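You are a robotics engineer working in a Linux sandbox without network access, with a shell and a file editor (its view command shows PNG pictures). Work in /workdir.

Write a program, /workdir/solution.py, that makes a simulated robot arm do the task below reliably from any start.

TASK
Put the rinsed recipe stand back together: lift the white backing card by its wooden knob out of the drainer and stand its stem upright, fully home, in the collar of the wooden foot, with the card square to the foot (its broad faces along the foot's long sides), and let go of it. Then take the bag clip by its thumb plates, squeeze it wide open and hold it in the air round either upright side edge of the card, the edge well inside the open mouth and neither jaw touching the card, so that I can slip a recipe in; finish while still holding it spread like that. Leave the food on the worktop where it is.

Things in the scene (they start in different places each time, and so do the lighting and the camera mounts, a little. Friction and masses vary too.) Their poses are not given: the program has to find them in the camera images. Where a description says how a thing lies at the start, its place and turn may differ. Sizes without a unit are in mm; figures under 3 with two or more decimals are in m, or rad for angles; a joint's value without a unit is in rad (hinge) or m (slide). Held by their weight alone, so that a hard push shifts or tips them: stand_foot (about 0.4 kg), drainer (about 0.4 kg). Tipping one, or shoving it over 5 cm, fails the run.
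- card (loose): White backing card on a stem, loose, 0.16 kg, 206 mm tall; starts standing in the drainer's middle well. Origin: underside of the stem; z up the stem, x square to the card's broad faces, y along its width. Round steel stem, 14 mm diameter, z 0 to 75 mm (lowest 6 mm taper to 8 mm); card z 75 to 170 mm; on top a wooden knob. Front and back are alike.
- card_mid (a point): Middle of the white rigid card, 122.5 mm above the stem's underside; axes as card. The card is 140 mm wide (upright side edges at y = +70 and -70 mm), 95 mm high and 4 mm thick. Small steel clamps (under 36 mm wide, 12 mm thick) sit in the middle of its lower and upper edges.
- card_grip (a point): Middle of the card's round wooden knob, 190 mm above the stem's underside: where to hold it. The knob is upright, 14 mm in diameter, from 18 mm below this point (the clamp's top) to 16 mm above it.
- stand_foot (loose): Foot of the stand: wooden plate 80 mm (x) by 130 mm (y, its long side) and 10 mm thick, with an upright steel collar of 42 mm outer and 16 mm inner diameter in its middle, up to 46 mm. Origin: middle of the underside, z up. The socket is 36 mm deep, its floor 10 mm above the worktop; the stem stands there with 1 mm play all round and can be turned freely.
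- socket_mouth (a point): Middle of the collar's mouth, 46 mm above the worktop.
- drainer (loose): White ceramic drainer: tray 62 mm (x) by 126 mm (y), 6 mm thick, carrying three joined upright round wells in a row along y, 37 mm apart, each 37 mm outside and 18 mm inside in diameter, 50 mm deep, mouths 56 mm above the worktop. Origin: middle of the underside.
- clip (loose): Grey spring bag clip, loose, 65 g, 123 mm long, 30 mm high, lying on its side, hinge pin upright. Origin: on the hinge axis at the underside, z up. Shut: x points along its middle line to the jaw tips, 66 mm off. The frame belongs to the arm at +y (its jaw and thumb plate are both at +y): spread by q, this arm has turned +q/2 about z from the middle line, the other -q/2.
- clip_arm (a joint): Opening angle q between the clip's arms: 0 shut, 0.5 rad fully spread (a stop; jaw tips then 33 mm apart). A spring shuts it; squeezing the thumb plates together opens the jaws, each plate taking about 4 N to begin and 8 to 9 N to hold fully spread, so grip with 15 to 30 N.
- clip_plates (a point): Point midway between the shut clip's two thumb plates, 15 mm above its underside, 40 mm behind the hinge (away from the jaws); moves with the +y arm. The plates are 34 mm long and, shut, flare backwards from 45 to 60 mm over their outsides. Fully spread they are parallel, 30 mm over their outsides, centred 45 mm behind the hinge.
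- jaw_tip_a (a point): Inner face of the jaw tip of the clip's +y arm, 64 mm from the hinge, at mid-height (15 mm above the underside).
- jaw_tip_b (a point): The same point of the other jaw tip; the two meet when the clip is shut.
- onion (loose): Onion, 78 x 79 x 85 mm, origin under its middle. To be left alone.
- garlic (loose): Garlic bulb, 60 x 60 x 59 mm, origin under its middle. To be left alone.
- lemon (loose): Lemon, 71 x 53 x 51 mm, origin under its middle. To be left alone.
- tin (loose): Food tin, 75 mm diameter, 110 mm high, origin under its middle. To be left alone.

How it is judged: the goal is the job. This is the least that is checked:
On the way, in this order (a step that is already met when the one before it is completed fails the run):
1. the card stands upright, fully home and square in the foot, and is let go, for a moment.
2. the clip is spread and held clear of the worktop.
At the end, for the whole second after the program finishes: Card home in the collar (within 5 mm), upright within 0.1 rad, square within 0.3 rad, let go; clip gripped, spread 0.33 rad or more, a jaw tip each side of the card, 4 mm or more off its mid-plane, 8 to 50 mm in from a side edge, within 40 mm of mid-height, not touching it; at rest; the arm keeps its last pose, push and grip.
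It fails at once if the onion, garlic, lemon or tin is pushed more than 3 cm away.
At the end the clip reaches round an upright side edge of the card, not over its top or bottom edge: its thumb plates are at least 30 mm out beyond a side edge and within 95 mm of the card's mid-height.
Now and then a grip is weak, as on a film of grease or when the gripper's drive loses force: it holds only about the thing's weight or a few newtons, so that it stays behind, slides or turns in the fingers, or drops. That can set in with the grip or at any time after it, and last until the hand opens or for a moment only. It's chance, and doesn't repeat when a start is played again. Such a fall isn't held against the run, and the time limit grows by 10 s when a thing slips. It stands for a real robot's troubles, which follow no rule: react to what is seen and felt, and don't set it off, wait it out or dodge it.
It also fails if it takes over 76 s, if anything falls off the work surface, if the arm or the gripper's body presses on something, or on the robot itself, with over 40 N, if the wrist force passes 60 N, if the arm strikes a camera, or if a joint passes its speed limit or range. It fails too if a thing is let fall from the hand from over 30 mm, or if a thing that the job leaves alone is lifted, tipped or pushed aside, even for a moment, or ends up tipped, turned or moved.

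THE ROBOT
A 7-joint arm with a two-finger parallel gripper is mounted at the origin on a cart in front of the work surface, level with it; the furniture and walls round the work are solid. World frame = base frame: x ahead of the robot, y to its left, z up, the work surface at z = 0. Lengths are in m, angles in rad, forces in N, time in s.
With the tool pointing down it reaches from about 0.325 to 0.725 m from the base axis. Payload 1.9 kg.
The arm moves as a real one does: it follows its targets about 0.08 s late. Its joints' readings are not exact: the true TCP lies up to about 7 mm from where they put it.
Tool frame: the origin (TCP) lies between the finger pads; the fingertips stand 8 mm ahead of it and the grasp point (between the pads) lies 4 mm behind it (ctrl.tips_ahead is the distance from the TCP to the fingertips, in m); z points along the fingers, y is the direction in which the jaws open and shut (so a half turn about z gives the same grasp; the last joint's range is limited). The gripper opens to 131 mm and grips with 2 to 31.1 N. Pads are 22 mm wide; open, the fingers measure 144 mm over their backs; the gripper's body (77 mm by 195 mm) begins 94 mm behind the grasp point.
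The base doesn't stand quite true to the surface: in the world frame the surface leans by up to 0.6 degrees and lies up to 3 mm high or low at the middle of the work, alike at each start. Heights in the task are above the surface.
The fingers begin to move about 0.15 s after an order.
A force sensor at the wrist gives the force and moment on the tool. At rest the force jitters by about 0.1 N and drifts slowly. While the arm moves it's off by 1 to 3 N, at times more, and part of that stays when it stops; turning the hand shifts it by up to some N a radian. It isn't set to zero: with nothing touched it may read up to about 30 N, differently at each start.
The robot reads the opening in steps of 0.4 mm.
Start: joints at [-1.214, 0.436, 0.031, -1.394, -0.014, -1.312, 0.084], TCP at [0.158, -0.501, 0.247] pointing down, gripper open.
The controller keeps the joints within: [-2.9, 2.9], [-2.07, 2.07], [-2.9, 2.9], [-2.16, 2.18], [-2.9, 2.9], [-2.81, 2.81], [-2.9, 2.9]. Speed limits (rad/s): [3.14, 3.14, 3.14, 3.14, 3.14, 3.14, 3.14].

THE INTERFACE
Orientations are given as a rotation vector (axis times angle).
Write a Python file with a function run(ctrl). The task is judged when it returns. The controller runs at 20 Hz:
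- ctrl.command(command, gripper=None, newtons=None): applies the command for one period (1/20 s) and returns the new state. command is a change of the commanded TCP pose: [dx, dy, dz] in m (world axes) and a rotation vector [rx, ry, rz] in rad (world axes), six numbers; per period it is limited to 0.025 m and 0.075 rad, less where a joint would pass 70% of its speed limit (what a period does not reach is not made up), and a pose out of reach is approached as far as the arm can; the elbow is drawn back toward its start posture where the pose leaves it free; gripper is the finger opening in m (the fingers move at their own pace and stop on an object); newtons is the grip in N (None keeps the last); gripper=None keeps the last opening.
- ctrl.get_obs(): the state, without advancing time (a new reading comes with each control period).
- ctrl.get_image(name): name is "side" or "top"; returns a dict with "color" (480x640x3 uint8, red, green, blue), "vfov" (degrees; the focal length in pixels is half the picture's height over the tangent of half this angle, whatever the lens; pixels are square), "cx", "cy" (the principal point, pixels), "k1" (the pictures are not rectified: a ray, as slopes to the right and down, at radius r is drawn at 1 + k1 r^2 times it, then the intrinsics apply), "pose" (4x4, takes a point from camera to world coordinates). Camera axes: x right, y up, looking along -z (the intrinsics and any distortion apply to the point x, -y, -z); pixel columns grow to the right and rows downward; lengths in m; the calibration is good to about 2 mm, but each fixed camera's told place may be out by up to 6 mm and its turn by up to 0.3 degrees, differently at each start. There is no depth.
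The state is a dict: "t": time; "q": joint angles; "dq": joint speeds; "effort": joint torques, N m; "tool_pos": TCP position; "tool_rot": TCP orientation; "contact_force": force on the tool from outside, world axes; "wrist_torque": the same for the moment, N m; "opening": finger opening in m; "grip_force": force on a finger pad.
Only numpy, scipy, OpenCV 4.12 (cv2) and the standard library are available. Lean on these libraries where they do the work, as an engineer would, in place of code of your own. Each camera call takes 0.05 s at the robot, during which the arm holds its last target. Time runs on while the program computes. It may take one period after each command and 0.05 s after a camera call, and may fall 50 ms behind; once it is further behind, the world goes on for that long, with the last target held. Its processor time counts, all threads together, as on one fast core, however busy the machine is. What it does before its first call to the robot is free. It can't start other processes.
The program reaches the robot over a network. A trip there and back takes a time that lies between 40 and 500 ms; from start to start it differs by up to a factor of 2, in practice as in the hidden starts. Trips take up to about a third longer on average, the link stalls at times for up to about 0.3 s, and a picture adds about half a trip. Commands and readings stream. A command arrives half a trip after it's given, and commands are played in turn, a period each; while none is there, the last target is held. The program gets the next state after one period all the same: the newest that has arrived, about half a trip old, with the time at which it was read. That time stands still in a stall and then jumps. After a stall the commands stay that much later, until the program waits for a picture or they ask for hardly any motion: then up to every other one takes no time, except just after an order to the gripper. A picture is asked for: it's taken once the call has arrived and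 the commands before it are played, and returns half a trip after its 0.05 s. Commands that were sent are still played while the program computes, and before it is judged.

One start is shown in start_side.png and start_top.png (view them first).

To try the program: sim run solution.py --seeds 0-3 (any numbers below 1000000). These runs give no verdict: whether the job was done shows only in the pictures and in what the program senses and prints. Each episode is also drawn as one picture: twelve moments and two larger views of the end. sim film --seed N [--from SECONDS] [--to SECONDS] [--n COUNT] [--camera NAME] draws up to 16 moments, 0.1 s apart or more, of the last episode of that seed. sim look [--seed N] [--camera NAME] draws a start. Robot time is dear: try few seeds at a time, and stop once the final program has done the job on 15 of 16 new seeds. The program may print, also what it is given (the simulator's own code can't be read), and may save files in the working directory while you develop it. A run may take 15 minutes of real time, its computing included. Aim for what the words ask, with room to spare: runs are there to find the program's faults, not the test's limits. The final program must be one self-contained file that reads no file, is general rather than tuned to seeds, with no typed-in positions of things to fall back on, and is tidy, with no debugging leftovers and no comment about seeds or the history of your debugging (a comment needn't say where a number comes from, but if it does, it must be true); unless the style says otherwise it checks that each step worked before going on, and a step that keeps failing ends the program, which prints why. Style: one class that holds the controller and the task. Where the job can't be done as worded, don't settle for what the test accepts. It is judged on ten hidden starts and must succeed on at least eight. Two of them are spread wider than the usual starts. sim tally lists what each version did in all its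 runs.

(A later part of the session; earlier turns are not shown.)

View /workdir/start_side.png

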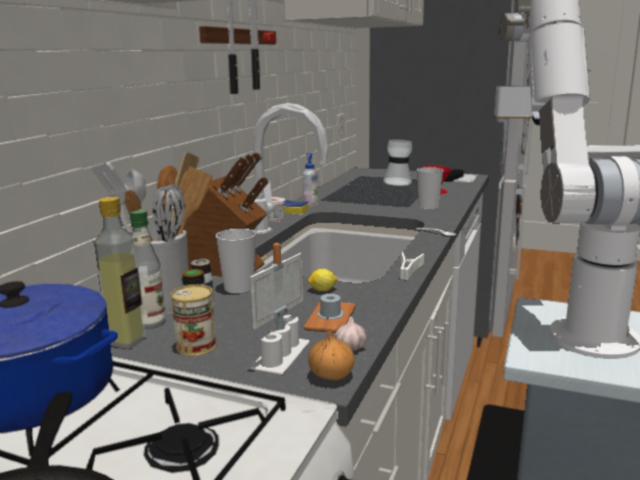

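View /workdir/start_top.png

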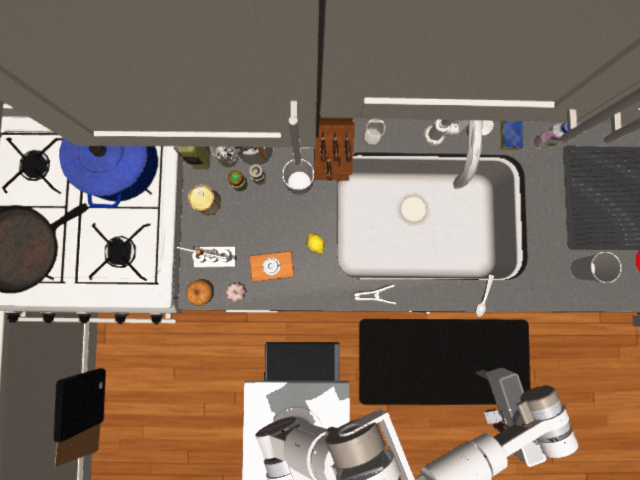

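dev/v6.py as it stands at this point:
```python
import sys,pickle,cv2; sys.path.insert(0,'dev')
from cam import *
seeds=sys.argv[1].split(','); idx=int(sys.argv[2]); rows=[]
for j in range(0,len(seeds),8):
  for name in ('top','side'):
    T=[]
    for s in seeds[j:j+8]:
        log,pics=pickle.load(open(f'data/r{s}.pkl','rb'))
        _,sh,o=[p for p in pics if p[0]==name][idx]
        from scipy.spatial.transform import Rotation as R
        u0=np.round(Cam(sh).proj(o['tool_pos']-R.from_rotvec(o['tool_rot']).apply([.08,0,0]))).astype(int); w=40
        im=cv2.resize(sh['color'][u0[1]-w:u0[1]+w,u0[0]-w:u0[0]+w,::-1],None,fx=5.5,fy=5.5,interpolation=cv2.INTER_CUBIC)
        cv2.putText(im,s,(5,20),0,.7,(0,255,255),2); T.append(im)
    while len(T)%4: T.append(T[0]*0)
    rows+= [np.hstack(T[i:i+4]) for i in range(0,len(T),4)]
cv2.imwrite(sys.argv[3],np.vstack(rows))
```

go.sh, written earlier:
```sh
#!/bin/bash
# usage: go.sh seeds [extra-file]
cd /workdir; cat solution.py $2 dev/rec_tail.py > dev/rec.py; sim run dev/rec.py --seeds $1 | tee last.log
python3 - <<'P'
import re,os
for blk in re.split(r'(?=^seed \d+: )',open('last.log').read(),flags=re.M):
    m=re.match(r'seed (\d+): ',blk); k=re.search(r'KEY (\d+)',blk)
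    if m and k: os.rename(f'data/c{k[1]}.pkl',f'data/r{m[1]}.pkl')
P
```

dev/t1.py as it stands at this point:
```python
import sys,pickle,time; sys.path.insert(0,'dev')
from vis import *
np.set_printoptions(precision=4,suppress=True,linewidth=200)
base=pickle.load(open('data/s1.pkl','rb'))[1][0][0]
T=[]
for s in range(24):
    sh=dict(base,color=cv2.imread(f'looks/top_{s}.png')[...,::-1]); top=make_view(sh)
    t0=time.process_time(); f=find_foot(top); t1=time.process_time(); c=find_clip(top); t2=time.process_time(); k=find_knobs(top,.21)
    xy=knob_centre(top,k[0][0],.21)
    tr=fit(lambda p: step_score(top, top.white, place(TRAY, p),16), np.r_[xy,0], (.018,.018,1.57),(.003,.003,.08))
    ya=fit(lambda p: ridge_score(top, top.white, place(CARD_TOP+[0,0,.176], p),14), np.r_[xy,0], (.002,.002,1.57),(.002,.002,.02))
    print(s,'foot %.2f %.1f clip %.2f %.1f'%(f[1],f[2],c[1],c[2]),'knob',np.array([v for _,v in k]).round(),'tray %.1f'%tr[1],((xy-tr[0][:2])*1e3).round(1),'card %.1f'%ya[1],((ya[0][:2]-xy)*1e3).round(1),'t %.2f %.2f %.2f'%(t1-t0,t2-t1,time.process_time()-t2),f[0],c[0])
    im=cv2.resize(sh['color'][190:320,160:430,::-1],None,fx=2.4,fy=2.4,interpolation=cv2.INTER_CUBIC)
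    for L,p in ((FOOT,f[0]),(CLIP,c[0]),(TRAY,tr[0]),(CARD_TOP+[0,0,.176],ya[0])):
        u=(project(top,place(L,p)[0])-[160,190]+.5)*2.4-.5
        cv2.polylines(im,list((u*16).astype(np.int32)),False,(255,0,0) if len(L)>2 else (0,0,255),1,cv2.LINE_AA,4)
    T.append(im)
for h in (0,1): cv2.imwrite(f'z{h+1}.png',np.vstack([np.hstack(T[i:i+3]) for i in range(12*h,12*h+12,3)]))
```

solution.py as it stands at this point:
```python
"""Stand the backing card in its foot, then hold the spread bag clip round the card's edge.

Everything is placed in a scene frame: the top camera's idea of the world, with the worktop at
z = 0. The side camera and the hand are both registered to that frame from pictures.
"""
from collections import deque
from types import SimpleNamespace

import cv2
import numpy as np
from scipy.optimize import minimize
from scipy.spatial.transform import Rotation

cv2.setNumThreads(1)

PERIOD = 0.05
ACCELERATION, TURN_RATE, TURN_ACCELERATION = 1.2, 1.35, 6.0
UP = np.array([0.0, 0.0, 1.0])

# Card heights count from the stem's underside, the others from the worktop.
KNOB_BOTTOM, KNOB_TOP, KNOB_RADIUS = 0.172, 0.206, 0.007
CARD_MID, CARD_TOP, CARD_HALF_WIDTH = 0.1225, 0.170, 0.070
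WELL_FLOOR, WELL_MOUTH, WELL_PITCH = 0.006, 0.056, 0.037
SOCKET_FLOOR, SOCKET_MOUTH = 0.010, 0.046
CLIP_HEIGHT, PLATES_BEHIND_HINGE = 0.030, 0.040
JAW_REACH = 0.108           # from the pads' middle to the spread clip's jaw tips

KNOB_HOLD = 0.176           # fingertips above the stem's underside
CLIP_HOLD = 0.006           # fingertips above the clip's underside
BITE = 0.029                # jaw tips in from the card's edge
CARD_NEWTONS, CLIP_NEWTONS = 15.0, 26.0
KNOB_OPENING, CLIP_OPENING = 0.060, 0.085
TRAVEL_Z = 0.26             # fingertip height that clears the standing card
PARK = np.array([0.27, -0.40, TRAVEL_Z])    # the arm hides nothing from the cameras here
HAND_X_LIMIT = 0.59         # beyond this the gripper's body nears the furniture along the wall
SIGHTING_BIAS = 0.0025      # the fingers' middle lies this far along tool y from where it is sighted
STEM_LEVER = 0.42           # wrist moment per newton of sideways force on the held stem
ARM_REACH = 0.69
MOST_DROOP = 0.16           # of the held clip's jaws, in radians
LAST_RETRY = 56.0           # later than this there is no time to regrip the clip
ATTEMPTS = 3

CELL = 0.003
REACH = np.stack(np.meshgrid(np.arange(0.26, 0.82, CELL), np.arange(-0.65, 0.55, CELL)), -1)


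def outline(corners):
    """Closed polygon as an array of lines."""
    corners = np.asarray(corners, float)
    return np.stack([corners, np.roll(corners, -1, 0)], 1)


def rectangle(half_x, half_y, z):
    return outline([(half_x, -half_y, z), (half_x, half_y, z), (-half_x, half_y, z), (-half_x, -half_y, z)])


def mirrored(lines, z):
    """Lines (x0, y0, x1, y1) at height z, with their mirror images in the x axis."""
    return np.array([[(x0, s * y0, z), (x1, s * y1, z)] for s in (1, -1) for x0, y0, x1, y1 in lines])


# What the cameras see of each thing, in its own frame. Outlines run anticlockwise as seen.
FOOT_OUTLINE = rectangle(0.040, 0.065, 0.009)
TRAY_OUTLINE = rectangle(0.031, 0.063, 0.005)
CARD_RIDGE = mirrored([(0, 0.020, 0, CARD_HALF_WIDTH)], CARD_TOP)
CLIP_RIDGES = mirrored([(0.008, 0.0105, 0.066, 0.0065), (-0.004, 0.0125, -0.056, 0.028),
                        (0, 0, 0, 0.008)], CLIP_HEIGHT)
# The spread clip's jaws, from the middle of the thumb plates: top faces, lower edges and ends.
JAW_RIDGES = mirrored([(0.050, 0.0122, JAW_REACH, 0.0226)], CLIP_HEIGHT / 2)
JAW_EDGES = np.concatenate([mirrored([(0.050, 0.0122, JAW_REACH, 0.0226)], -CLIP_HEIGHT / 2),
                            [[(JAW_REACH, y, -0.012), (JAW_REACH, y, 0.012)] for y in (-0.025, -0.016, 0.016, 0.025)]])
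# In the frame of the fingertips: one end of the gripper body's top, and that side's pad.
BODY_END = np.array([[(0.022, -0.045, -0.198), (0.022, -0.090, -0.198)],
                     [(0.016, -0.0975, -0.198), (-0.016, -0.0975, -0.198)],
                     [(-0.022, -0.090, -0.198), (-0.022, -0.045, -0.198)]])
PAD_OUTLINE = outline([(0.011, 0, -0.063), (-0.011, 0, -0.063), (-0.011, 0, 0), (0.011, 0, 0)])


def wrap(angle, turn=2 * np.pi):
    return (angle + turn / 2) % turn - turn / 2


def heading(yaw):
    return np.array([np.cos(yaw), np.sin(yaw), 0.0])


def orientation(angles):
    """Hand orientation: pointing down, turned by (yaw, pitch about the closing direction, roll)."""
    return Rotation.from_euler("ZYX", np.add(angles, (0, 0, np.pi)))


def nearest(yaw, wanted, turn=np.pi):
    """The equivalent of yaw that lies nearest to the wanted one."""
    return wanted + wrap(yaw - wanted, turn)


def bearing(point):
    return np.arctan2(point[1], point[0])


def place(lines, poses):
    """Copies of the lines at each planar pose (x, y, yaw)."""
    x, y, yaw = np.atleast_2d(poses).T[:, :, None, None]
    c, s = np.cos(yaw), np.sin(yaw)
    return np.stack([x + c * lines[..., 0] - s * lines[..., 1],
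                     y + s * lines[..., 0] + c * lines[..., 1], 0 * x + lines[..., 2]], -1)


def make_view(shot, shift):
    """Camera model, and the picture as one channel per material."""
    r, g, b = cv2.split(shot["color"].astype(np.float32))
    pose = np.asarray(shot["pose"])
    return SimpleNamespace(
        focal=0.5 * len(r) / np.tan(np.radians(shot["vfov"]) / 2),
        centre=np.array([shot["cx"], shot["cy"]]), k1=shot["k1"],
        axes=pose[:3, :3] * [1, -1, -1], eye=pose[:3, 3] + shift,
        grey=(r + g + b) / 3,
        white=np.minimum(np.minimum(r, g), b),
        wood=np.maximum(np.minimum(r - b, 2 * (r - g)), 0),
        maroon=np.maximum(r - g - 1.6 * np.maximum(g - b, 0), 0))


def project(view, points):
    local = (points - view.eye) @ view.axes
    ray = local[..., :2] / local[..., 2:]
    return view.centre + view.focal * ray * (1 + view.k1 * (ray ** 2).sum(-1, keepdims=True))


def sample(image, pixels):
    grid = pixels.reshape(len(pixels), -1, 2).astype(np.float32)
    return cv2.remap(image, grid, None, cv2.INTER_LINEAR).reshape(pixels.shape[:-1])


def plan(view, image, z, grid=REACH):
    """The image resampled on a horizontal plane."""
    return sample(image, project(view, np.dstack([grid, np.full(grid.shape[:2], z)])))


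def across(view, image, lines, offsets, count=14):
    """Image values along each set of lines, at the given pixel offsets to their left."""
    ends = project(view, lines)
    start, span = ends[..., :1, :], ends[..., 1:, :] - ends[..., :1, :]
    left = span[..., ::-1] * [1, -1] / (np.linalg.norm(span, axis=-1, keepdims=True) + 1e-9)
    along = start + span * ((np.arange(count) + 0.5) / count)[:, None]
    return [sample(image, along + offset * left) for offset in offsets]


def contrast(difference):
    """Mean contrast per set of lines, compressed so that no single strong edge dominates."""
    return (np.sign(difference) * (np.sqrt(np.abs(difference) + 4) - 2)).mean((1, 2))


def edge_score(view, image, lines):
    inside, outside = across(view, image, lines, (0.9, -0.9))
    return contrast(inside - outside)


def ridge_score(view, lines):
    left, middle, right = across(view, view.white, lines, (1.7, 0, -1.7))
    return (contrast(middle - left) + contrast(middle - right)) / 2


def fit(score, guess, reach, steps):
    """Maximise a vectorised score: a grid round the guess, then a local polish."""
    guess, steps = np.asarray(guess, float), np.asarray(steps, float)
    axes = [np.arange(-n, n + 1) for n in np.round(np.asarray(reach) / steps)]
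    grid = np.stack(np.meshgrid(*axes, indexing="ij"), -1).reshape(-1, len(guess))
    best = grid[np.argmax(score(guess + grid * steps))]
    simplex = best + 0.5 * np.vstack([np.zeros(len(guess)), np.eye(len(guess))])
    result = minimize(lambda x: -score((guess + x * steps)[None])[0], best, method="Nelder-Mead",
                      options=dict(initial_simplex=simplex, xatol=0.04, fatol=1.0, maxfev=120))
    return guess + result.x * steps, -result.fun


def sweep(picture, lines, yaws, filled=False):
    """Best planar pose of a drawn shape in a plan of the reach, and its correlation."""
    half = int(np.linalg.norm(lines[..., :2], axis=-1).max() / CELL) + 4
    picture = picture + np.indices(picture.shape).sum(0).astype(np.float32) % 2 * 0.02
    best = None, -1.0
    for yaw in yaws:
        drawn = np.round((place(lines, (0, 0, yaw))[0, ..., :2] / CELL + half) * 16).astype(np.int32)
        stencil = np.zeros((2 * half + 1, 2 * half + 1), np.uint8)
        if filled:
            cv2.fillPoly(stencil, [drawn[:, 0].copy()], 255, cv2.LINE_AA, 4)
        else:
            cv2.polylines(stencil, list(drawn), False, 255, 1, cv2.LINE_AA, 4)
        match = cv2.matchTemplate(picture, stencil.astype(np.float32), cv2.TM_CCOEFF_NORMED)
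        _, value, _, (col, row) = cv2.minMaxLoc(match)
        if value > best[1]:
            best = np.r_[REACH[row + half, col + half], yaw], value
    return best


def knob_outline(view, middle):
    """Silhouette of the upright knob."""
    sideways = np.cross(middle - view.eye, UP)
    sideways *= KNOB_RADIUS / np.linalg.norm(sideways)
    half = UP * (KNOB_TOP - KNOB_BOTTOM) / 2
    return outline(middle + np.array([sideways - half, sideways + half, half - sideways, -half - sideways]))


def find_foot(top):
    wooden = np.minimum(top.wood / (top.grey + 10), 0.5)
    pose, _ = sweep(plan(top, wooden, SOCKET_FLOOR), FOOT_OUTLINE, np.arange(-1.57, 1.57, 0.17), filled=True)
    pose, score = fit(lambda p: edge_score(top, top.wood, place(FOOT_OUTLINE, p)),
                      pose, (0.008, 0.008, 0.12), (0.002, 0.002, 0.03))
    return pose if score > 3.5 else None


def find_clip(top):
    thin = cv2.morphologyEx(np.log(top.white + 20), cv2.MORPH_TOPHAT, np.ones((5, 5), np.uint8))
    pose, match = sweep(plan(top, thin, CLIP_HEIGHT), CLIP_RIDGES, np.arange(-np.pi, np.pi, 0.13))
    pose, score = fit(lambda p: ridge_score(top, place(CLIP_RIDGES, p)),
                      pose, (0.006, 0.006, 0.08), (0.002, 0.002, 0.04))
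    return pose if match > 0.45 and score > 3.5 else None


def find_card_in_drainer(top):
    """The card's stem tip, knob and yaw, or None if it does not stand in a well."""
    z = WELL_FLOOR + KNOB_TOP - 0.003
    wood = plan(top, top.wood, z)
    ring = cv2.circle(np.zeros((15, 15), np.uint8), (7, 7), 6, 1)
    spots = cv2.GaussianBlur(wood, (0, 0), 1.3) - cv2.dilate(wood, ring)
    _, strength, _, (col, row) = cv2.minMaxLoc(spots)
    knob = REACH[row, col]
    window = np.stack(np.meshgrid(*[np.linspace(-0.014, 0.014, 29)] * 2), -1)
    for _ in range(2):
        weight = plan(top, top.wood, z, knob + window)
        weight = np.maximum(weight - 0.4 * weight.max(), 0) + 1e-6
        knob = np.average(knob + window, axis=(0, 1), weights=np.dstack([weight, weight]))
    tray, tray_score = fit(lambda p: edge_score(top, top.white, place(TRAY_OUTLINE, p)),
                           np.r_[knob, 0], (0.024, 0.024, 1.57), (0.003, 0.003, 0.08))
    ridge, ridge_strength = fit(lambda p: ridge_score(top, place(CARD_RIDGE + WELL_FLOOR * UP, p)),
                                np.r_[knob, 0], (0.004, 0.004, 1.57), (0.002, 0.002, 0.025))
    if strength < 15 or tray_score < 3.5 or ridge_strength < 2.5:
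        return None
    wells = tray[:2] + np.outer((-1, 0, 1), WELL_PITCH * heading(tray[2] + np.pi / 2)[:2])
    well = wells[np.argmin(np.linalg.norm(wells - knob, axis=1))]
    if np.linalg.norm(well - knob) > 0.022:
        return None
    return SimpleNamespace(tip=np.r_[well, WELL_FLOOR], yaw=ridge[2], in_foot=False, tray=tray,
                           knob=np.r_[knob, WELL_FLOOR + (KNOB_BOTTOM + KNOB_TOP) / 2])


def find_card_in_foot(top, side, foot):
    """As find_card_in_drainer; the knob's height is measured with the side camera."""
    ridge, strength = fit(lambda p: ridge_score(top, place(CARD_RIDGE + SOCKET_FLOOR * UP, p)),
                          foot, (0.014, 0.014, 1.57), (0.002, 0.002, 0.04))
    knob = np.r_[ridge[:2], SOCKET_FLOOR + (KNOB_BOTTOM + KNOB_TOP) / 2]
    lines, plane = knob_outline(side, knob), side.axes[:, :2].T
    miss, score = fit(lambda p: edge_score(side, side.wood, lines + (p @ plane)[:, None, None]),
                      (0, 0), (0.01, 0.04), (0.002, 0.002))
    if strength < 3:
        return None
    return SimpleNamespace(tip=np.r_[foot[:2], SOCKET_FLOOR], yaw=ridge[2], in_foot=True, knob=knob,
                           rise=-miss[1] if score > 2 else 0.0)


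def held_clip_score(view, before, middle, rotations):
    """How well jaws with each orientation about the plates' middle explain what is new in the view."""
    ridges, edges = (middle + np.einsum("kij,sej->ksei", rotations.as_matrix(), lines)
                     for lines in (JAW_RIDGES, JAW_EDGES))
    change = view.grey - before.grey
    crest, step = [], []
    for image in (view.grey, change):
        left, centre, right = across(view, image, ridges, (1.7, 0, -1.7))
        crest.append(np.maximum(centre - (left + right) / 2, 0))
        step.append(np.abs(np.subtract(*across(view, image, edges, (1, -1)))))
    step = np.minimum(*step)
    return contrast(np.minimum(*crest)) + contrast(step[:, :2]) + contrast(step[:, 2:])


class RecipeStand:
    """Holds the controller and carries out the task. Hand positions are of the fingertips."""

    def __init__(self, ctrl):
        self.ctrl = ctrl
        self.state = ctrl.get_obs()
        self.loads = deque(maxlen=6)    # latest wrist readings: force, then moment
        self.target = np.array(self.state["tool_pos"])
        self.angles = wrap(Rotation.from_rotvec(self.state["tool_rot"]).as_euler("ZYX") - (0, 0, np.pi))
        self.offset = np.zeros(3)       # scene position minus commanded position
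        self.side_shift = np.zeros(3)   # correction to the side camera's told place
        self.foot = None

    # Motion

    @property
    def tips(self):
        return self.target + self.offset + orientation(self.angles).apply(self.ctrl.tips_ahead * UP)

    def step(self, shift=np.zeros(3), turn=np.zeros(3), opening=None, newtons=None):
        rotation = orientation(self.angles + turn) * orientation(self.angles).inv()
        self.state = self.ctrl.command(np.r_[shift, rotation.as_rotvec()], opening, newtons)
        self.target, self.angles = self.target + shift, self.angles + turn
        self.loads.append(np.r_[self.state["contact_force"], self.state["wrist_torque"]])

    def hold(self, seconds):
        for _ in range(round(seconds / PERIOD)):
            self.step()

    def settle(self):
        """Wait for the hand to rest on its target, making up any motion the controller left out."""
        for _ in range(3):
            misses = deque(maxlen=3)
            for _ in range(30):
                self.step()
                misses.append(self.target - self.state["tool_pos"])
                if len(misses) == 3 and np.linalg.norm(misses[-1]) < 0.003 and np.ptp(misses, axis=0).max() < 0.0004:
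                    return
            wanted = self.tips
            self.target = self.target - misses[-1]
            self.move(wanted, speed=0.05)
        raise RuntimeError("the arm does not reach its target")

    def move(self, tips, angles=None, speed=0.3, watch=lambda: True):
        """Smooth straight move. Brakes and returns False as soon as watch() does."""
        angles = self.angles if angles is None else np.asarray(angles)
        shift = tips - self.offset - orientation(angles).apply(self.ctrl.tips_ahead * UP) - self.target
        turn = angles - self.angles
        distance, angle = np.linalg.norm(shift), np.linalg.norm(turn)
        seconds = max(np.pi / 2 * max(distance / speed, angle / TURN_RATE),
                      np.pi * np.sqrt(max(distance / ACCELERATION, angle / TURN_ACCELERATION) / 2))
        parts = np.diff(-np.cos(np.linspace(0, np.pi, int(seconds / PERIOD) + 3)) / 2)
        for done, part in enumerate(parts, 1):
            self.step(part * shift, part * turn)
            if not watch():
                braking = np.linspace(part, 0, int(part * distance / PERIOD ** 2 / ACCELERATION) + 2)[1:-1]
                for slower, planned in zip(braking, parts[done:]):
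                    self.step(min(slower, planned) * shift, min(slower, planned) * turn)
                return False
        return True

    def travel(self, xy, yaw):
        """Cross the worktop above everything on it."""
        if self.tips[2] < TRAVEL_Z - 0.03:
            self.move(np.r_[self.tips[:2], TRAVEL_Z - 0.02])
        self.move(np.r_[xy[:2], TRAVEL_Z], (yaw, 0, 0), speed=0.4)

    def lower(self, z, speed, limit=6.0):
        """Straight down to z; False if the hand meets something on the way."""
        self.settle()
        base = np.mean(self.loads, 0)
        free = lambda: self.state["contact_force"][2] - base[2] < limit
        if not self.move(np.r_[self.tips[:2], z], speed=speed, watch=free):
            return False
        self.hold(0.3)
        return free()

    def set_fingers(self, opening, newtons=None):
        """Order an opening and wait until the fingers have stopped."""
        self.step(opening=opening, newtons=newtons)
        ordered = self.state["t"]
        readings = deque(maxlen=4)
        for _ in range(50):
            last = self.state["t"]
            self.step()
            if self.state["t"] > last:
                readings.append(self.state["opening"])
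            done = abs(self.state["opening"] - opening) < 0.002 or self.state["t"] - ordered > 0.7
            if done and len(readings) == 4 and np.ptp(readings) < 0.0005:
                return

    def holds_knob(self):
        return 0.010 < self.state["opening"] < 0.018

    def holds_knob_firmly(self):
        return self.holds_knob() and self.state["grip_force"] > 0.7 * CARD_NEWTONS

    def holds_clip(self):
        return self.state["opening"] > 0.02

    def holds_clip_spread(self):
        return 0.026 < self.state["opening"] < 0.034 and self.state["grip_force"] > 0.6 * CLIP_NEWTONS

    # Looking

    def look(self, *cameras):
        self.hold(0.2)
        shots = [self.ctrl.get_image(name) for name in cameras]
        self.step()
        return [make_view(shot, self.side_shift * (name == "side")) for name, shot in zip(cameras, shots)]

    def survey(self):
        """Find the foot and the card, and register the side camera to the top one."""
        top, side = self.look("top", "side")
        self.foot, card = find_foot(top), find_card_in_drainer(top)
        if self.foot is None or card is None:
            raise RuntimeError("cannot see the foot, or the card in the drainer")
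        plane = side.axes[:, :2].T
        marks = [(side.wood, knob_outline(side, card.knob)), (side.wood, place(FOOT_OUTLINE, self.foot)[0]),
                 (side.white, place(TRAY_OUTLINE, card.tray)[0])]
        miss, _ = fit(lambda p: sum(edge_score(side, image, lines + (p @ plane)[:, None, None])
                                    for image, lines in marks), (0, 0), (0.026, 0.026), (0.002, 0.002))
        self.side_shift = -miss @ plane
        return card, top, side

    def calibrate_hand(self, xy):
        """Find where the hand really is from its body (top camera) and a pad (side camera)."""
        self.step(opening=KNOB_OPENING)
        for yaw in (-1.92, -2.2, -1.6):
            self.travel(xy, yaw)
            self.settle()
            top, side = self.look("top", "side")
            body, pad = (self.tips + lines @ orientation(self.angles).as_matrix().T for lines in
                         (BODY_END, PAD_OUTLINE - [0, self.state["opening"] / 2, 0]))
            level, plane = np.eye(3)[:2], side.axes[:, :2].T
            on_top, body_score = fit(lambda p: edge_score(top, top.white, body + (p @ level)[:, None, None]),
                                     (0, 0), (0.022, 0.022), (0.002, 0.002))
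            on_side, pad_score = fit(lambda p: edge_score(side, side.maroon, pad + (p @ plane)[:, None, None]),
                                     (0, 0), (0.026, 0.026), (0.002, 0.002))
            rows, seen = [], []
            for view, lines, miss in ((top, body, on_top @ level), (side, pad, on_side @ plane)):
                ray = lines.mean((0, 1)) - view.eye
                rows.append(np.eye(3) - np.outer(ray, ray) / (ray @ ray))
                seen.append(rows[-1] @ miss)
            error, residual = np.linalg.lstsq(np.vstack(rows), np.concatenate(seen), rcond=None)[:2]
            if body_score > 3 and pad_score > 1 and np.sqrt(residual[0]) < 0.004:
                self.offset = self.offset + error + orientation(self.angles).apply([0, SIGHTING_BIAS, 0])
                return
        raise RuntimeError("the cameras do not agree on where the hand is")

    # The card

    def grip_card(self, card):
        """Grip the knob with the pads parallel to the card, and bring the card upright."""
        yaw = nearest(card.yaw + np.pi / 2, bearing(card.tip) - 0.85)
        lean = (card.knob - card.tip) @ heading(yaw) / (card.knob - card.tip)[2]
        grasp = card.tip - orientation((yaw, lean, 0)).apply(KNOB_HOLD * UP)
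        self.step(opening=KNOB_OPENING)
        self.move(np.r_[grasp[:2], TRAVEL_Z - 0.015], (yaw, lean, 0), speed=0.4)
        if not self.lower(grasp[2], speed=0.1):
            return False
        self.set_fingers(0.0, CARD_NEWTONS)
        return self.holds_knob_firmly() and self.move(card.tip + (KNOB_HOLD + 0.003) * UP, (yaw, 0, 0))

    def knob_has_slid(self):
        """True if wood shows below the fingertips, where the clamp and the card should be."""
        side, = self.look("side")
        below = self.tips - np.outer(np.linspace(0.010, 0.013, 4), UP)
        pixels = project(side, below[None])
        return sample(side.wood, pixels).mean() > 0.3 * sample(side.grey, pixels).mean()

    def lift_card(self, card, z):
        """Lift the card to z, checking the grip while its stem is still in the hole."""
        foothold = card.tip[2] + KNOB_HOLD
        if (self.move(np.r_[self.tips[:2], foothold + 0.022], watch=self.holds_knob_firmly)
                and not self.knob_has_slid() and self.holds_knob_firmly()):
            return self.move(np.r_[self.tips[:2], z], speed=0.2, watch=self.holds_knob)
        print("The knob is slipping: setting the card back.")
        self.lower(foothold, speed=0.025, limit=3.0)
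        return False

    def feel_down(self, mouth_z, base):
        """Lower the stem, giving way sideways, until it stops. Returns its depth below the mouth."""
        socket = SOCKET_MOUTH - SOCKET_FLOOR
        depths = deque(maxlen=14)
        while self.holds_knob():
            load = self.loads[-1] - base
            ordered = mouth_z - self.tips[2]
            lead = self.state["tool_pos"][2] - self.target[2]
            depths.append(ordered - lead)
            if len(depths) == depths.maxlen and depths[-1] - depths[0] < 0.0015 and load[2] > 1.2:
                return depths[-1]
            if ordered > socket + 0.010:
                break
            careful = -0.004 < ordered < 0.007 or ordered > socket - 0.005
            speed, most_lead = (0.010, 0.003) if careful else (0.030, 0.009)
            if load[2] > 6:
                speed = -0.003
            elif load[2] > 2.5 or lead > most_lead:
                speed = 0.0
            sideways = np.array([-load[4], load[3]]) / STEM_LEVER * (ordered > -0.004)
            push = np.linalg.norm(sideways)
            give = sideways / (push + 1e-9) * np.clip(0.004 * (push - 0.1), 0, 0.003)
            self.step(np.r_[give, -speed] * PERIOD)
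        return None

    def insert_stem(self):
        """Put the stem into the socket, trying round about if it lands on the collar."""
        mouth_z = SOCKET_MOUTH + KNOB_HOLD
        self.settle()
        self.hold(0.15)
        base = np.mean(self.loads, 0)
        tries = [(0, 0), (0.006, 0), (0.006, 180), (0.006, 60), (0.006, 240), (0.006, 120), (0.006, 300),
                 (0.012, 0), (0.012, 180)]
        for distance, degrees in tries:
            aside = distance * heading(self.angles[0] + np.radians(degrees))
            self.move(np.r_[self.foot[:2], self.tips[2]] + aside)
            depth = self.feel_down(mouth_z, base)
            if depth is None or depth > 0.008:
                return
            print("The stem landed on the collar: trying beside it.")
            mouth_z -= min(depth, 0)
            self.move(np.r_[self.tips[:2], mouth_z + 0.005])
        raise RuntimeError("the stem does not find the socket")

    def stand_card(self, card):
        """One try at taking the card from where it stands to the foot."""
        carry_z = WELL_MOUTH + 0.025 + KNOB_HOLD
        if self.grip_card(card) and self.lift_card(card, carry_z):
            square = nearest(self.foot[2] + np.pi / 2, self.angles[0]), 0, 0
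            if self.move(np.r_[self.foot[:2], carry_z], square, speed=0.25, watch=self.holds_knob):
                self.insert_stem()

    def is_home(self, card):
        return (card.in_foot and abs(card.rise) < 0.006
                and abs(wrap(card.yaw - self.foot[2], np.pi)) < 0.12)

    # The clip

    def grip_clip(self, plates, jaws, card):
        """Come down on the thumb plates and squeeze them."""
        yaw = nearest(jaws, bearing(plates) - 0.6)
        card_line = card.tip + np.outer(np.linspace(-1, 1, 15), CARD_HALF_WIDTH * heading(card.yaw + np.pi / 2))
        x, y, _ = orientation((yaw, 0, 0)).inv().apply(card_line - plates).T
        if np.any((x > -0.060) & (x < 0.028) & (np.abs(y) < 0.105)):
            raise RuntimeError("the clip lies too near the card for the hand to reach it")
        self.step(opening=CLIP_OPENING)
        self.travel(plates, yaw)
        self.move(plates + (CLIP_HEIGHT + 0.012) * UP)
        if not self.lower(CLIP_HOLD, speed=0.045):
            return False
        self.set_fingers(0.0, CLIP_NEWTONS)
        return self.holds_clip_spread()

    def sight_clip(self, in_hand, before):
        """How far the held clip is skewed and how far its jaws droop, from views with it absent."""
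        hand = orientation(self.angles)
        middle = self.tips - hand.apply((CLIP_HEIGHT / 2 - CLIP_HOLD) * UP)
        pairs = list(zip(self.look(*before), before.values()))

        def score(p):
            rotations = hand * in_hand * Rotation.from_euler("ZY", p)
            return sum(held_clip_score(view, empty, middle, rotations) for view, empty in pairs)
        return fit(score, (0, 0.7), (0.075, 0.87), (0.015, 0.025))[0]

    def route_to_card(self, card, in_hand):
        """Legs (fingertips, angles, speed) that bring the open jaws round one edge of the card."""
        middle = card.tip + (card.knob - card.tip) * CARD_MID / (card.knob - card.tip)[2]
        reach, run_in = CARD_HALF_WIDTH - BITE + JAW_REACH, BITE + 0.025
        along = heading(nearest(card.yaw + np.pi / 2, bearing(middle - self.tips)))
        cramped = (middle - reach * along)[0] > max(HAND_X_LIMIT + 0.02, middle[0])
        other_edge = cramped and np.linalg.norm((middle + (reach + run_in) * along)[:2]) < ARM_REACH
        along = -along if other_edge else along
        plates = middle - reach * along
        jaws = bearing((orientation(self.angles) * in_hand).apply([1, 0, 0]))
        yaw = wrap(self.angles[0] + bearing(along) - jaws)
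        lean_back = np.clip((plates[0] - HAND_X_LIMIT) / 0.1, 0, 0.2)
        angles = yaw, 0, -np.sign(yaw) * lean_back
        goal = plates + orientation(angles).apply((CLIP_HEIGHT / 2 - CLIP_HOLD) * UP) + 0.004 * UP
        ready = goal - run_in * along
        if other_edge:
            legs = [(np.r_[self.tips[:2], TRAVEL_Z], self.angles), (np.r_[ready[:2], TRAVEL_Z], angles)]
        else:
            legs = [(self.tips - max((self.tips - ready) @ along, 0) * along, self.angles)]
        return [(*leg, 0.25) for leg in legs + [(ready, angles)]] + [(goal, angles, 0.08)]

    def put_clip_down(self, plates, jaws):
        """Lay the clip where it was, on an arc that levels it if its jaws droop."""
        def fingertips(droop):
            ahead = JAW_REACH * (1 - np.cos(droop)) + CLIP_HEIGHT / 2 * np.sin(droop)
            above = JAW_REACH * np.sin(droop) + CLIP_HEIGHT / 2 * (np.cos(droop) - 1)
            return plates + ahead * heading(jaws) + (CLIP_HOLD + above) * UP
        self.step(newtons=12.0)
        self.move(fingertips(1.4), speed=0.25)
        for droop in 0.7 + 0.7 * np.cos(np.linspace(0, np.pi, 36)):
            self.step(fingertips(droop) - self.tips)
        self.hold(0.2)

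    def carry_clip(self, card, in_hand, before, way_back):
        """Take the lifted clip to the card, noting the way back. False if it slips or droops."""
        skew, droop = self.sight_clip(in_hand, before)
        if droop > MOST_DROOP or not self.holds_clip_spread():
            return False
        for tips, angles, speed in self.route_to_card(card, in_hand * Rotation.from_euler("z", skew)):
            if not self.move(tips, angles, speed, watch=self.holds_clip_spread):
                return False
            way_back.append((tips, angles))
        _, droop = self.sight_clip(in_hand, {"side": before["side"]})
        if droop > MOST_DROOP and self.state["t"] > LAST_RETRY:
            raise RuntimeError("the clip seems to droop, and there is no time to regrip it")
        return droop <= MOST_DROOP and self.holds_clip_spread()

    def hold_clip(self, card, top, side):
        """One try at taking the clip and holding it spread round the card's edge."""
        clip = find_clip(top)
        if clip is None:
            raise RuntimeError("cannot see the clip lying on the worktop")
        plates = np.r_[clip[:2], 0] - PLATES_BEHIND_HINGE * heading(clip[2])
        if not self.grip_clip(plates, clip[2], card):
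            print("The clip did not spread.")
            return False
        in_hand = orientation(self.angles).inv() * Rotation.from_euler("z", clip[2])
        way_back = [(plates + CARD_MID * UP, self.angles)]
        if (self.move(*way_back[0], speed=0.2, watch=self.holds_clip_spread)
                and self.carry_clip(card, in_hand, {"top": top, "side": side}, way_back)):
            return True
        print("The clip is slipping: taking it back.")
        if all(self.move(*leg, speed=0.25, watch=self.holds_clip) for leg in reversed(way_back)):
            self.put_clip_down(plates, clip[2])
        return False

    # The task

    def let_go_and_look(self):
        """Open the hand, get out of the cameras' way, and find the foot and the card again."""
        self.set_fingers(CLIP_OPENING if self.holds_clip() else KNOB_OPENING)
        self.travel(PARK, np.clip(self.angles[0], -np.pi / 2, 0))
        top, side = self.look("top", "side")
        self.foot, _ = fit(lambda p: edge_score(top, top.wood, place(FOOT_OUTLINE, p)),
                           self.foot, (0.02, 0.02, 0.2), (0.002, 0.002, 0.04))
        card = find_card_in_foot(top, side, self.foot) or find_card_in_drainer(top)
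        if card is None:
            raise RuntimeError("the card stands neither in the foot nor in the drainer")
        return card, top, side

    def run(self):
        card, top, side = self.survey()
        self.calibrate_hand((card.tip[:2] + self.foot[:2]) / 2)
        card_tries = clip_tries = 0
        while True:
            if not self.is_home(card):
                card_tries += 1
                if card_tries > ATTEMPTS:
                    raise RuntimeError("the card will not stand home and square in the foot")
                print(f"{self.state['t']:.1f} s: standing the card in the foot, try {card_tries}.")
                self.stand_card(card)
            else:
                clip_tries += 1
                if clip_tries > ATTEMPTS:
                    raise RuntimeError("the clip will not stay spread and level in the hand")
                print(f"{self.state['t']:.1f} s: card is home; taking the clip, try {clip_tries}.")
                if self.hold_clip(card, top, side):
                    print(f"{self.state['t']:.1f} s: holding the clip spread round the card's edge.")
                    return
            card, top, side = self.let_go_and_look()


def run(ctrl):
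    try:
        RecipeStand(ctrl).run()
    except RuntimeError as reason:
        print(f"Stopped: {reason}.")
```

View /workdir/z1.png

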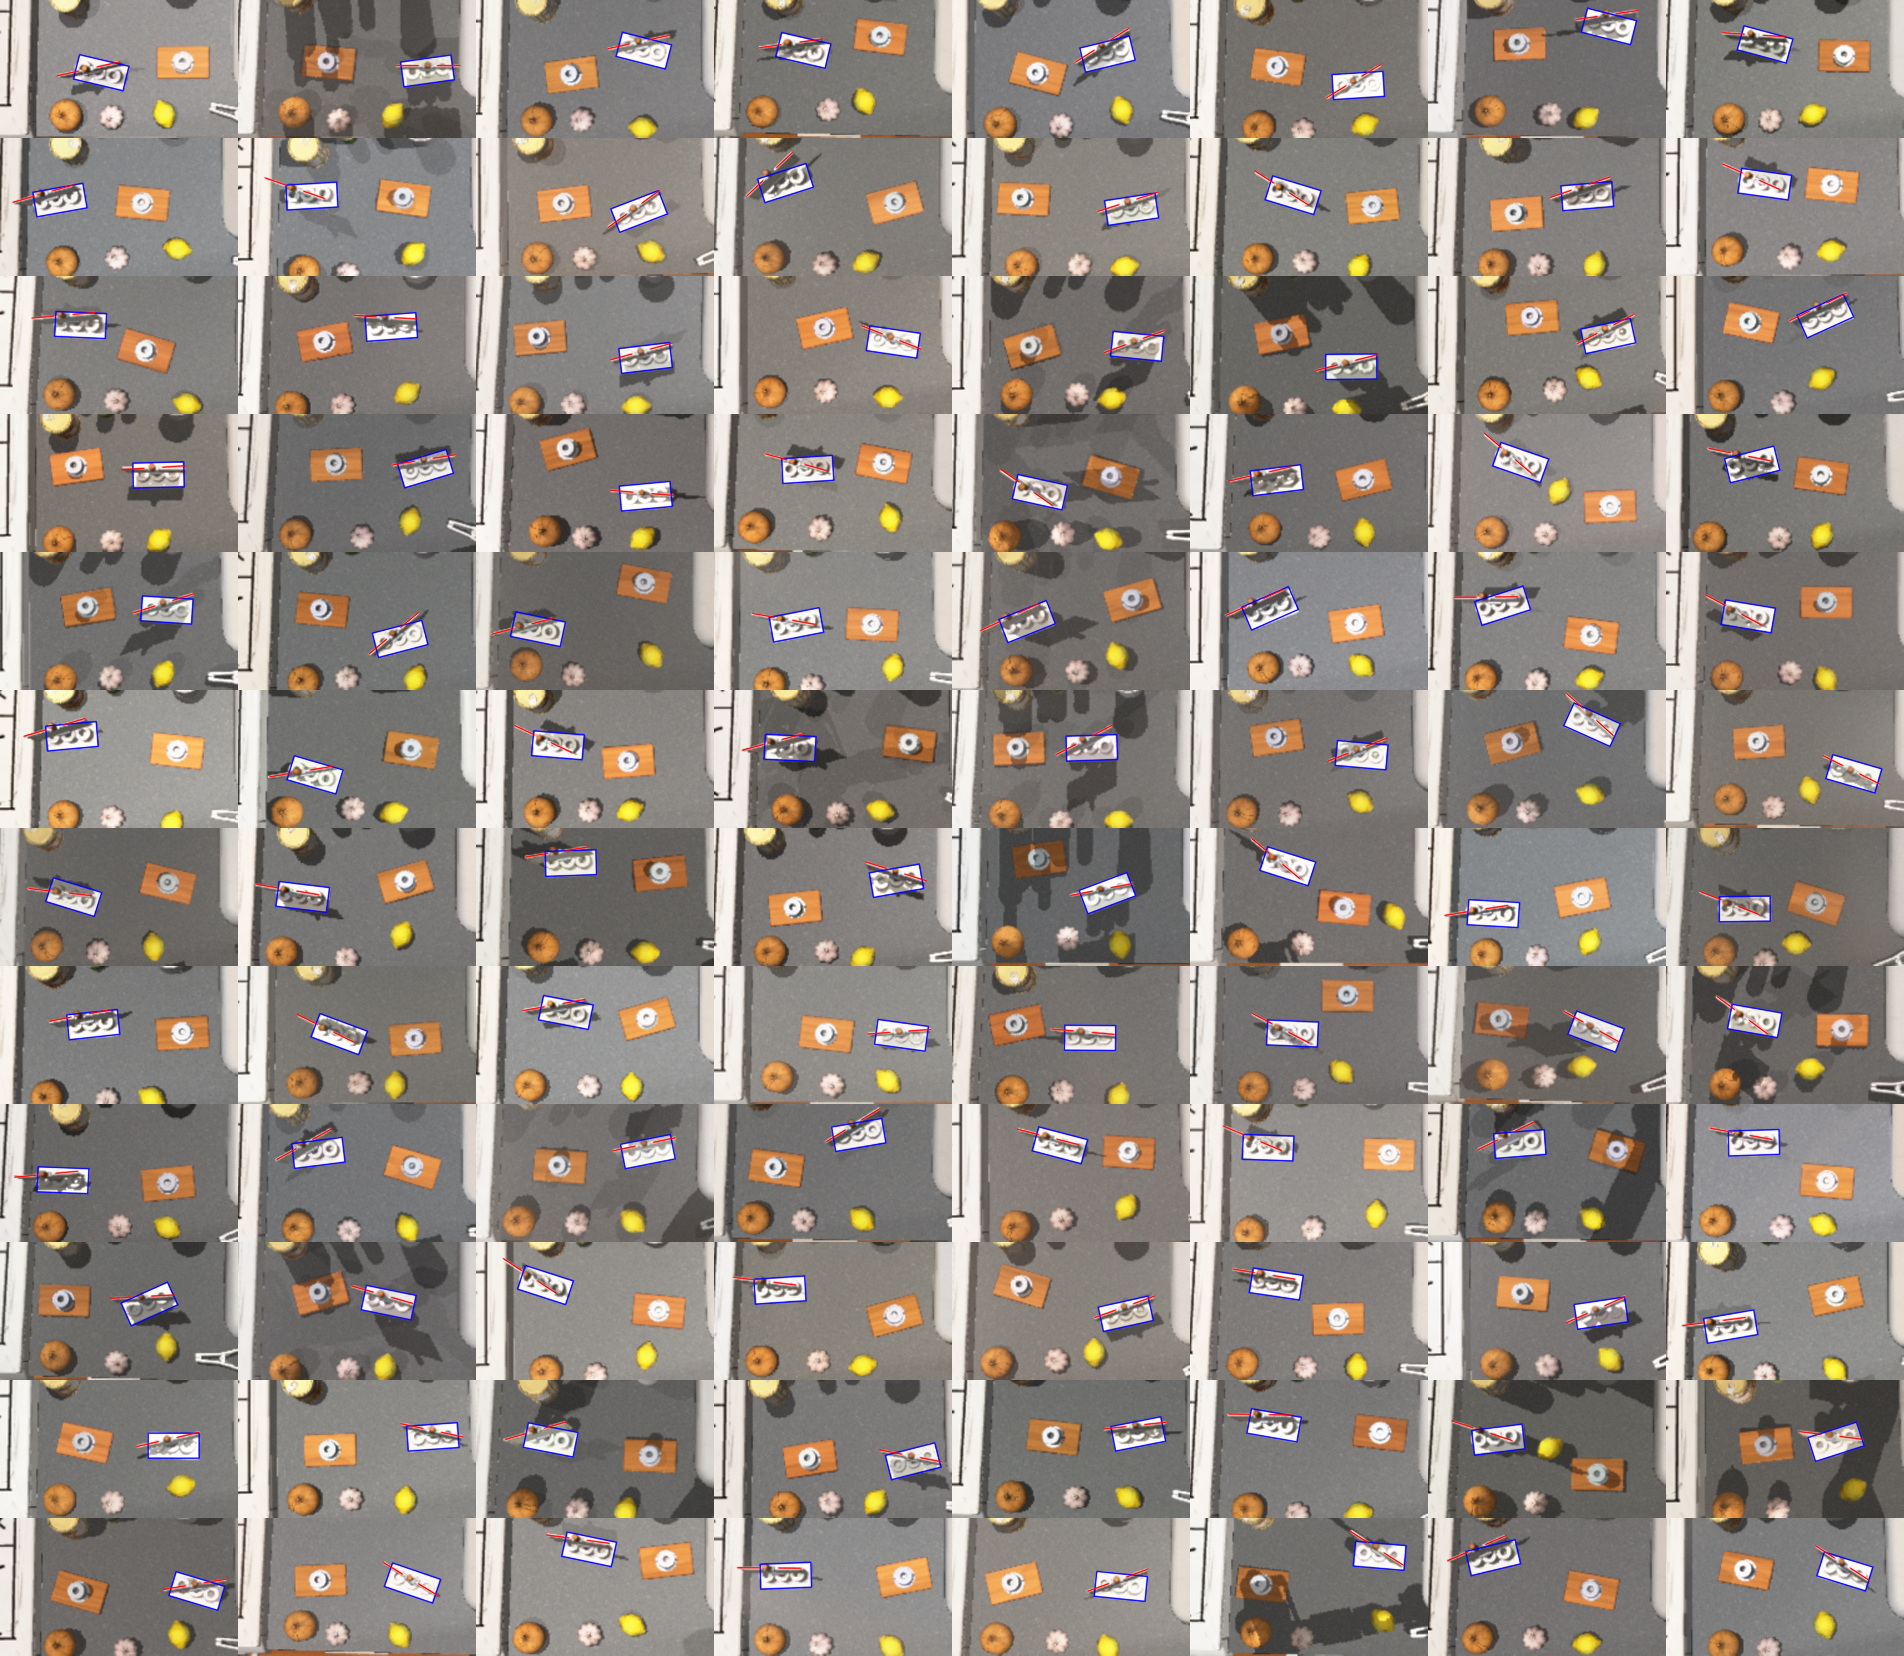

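```bash
cd /workdir; python3 - <<'E'
s=open('solution.py').read()
def rep(a,b):
    global s
    assert s.count(a)==1,(s.count(a),a)
    s=s.replace(a,b)
a=s.index("    wells = tray"); b=s.index("    return SimpleNamespace(tip=np.r_[well")
s=s[:a]+s[b:]
rep("np.r_[well, WELL_FLOOR]","np.r_[tray[:2], WELL_FLOOR]")
rep("WELL_FLOOR, WELL_MOUTH, WELL_PITCH = 0.006, 0.056, 0.037","WELL_FLOOR, WELL_MOUTH = 0.006, 0.056")
rep("does not stand in a well","does not stand in the middle well")
rep("tray_score < 3.5 or ridge_strength < 2.5","tray_score < 2.8 or ridge_strength < 2.0")
rep("    picture = picture + np.indices","    # A faint chequer keeps blank regions from correlating with everything.\n    picture = picture + np.indices")
a=s.index("    def set_fingers"); b=s.index("    def holds_knob(self)")
s=s[:a]+'''    def set_fingers(self, opening, newtons=None):
        """Order an opening and wait until the fingers have reached it or closed on something."""
        self.step(opening=opening, newtons=newtons)
        readings = deque(maxlen=4)
        for _ in range(50):
            last = self.state["t"]
            self.step()
            if self.state["t"] > last:
                readings.append(self.state["opening"])
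            gripping = opening == 0 and self.state["grip_force"] > 1.0
            there = gripping or abs(self.state["opening"] - opening) < 0.002
            if there and len(readings) == 4 and np.ptp(readings) < 0.0005:
                return

'''+s[b:]
rep('''    knob = np.r_[ridge[:2], SOCKET''','''    if strength < 3:
        return None
    knob = np.r_[ridge[:2], SOCKET''')
rep('''(0.002, 0.002))
    if strength < 3:
        return None
''','''(0.002, 0.002))
''')
rep('''"""As find_card_in_drainer; the knob's height is measured with the side camera."""''','''"""The card as it stands in the foot, with how far its knob is above home, or None."""''')
rep("def nearest(yaw, wanted, turn=np.pi):\n    \"\"\"The equivalent of yaw that lies nearest to the wanted one.\"\"\"\n    return wanted + wrap(yaw - wanted, turn)",
    "def nearest(yaw, wanted):\n    \"\"\"Whichever of yaw and its half turn lies nearer to the wanted yaw.\"\"\"\n    return wanted + wrap(yaw - wanted, np.pi)")
rep("        yaw = nearest(card.yaw + np.pi / 2, bearing(card.tip) - 0.85)\n","        yaw = nearest(card.yaw + np.pi / 2, bearing(card.tip) - 0.85)     # within the last joint's range\n")
rep("CELL = 0.003\n","# Grid on which things are sought: the part of the worktop round the arm's reach.\nCELL = 0.003\n")
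open('solution.py','w').write(s)
E
cat > dev/paths.py <<'E'

_C = RecipeStand
_survey, _gcard, _route, _sight = _C.survey, _C.grip_card, _C.route_to_card, _C.sight_clip
def survey(self):
    global HAND_X_LIMIT
    out = _survey(self); self.slide = False
    if abs(self.foot[0] - .6052) < .002: HAND_X_LIMIT = 0.555; self.slide = True; print('EMULATING lean and a slid knob')
    return out
def grip_card(self, card):
    if self.slide:
        self.slide = False; card.tip[2] += .011; card.knob[2] += .011
    return _gcard(self, card)
def route(self, card, ih):
    r = _route(self, card, ih); print('route', r[-1], 'foot', self.foot, 'offset', self.offset); return r
def sight(self, *a):
    r = _sight(self, *a); print('sight', r); return r
_C.survey, _C.grip_card, _C.route_to_card, _C.sight_clip = survey, grip_card, route, sight
E
dev/go.sh 1,12,76,113 dev/paths.py; python3 dev/v6.py 1,12,76,113 -1 z1.png
python3 - <<'E'
import sys,pickle
from solution import *
base=pickle.load(open('data/s1.pkl','rb'))[1][0][0]; D=[]
for s in range(120):
    c=cv2.imread(f'looks/top_{s}.png')[...,::-1]; top=make_view(dict(base,color=c),0); k=find_clip(top); c=c.astype(np.float32)
    y=((np.minimum(c[...,0],c[...,1])-c[...,2])/(c.sum(-1)+20)>.25)&(c[...,1]>.8*c[...,0])
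    P=REACH[(plan(top,y.astype(np.float32),.025)>.5)&(REACH[...,0]<.6)&(REACH[...,0]>.36)&(REACH[...,1]>-.2)]
    tips=place(np.array([[(.066,.026,0),(.066,-.026,0)]]),k)[0,0,:,:2]
    D.append(np.linalg.norm(P[:,None]-tips,axis=-1).min())
print('spread jaw tip to lemon, mm:',np.sort(D)[:6]*1e3)
E
```

View /workdir/z1.png

```text
seed 1: ran (35.73 s, 0.18 s of it while the program computed)
  peaks (forces smoothed over 0.04 s; joint_speed as a share of its limit): {'wrist_N': 7.23, 'joint_speed': 0.46}
  printed:
    4.8 s: standing the card in the foot, try 1.
    19.8 s: card is home; taking the clip, try 1.
    sight [-0.00028564 -0.00508423]
    route (array([0.55309452, 0.18431265, 0.1275    ]), (np.float64(1.833549901547169), 0, np.float64(-0.0)), 0.08) foot [0.59047272 0.03946798 0.2652681 ] offset [-0.0060002   0.00923599 -0.00696513]
    sight [-0.03555542 -0.00011292]
    34.3 s: holding the clip spread round the card's edge.
    KEY 493131
seed 12: ran (47.68 s, 0.27 s of it while the program computed)
  peaks (forces smoothed over 0.04 s; joint_speed as a share of its limit): {'wrist_N': 8.06, 'joint_speed': 0.51}
  printed:
    EMULATING lean and a slid knob
    4.9 s: standing the card in the foot, try 1.
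    The knob is slipping: setting the card back.
    18.0 s: standing the card in the foot, try 2.
    35.4 s: card is home; taking the clip, try 1.
    sight [-0.02501129 -0.07136459]
    route (array([ 0.58031666, -0.10441492,  0.1276794 ]), (np.float64(-1.7264765194027036), 0, np.float64(0.2)), 0.08) foot [ 0.60524592  0.04291367 -0.19593729] offset [-0.00167894  0.00673021 -0.00562475]
    sight [-0.01734924  0.00867004]
    46.3 s: holding the clip spread round the card's edge.
    KEY 946015
seed 76: ran (32.89 s, 0.12 s of it while the program computed)
  peaks (forces smoothed over 0.04 s; joint_speed as a share of its limit): {'wrist_N': 6.14, 'joint_speed': 0.44}
  printed:
    4.8 s: standing the card in the foot, try 1.
    20.8 s: card is home; taking the clip, try 1.
    sight [ 0.00632812 -0.01503906]
    route (array([0.64828626, 0.09578106, 0.1276794 ]), (np.float64(-1.4344454349187001), 0, np.float64(0.2)), 0.08) foot [0.62453432 0.24341938 0.14016458] offset [-0.00203477  0.0092804  -0.00562939]
    sight [ 0.04108887 -0.07310791]
    31.5 s: holding the clip spread round the card's edge.
    KEY 066405
seed 113: ran (33.54 s, 0.16 s of it while the program computed)
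  peaks (forces smoothed over 0.04 s; joint_speed as a share of its limit): {'wrist_N': 7.08, 'joint_speed': 0.44}
  printed:
    5.0 s: standing the card in the foot, try 1.
    21.4 s: card is home; taking the clip, try 1.
    sight [-0.01751724 -0.02407951]
    route (array([0.55769959, 0.0902863 , 0.1275    ]), (np.float64(-1.4960862258845813), 0, np.float64(0.0)), 0.08) foot [0.54899923 0.24084643 0.05761081] offset [ 0.00332548  0.00563847 -0.00504954]
    sight [ 0.02687988 -0.03863525]
    32.1 s: holding the clip spread round the card's edge.
    KEY 377958
seed 1 drawn, picture: /workdir/pics/film_40_1.png
seed 12 drawn, picture: /workdir/pics/film_40_12.png
seed 76 drawn, picture: /workdir/pics/film_40_76.png
seed 113 drawn, picture: /workdir/pics/film_40_113.png
4 run
spread jaw tip to lemon, mm: [31.58666586 38.35296213 42.18789031 51.83302643 55.25936824 66.30815674]
```

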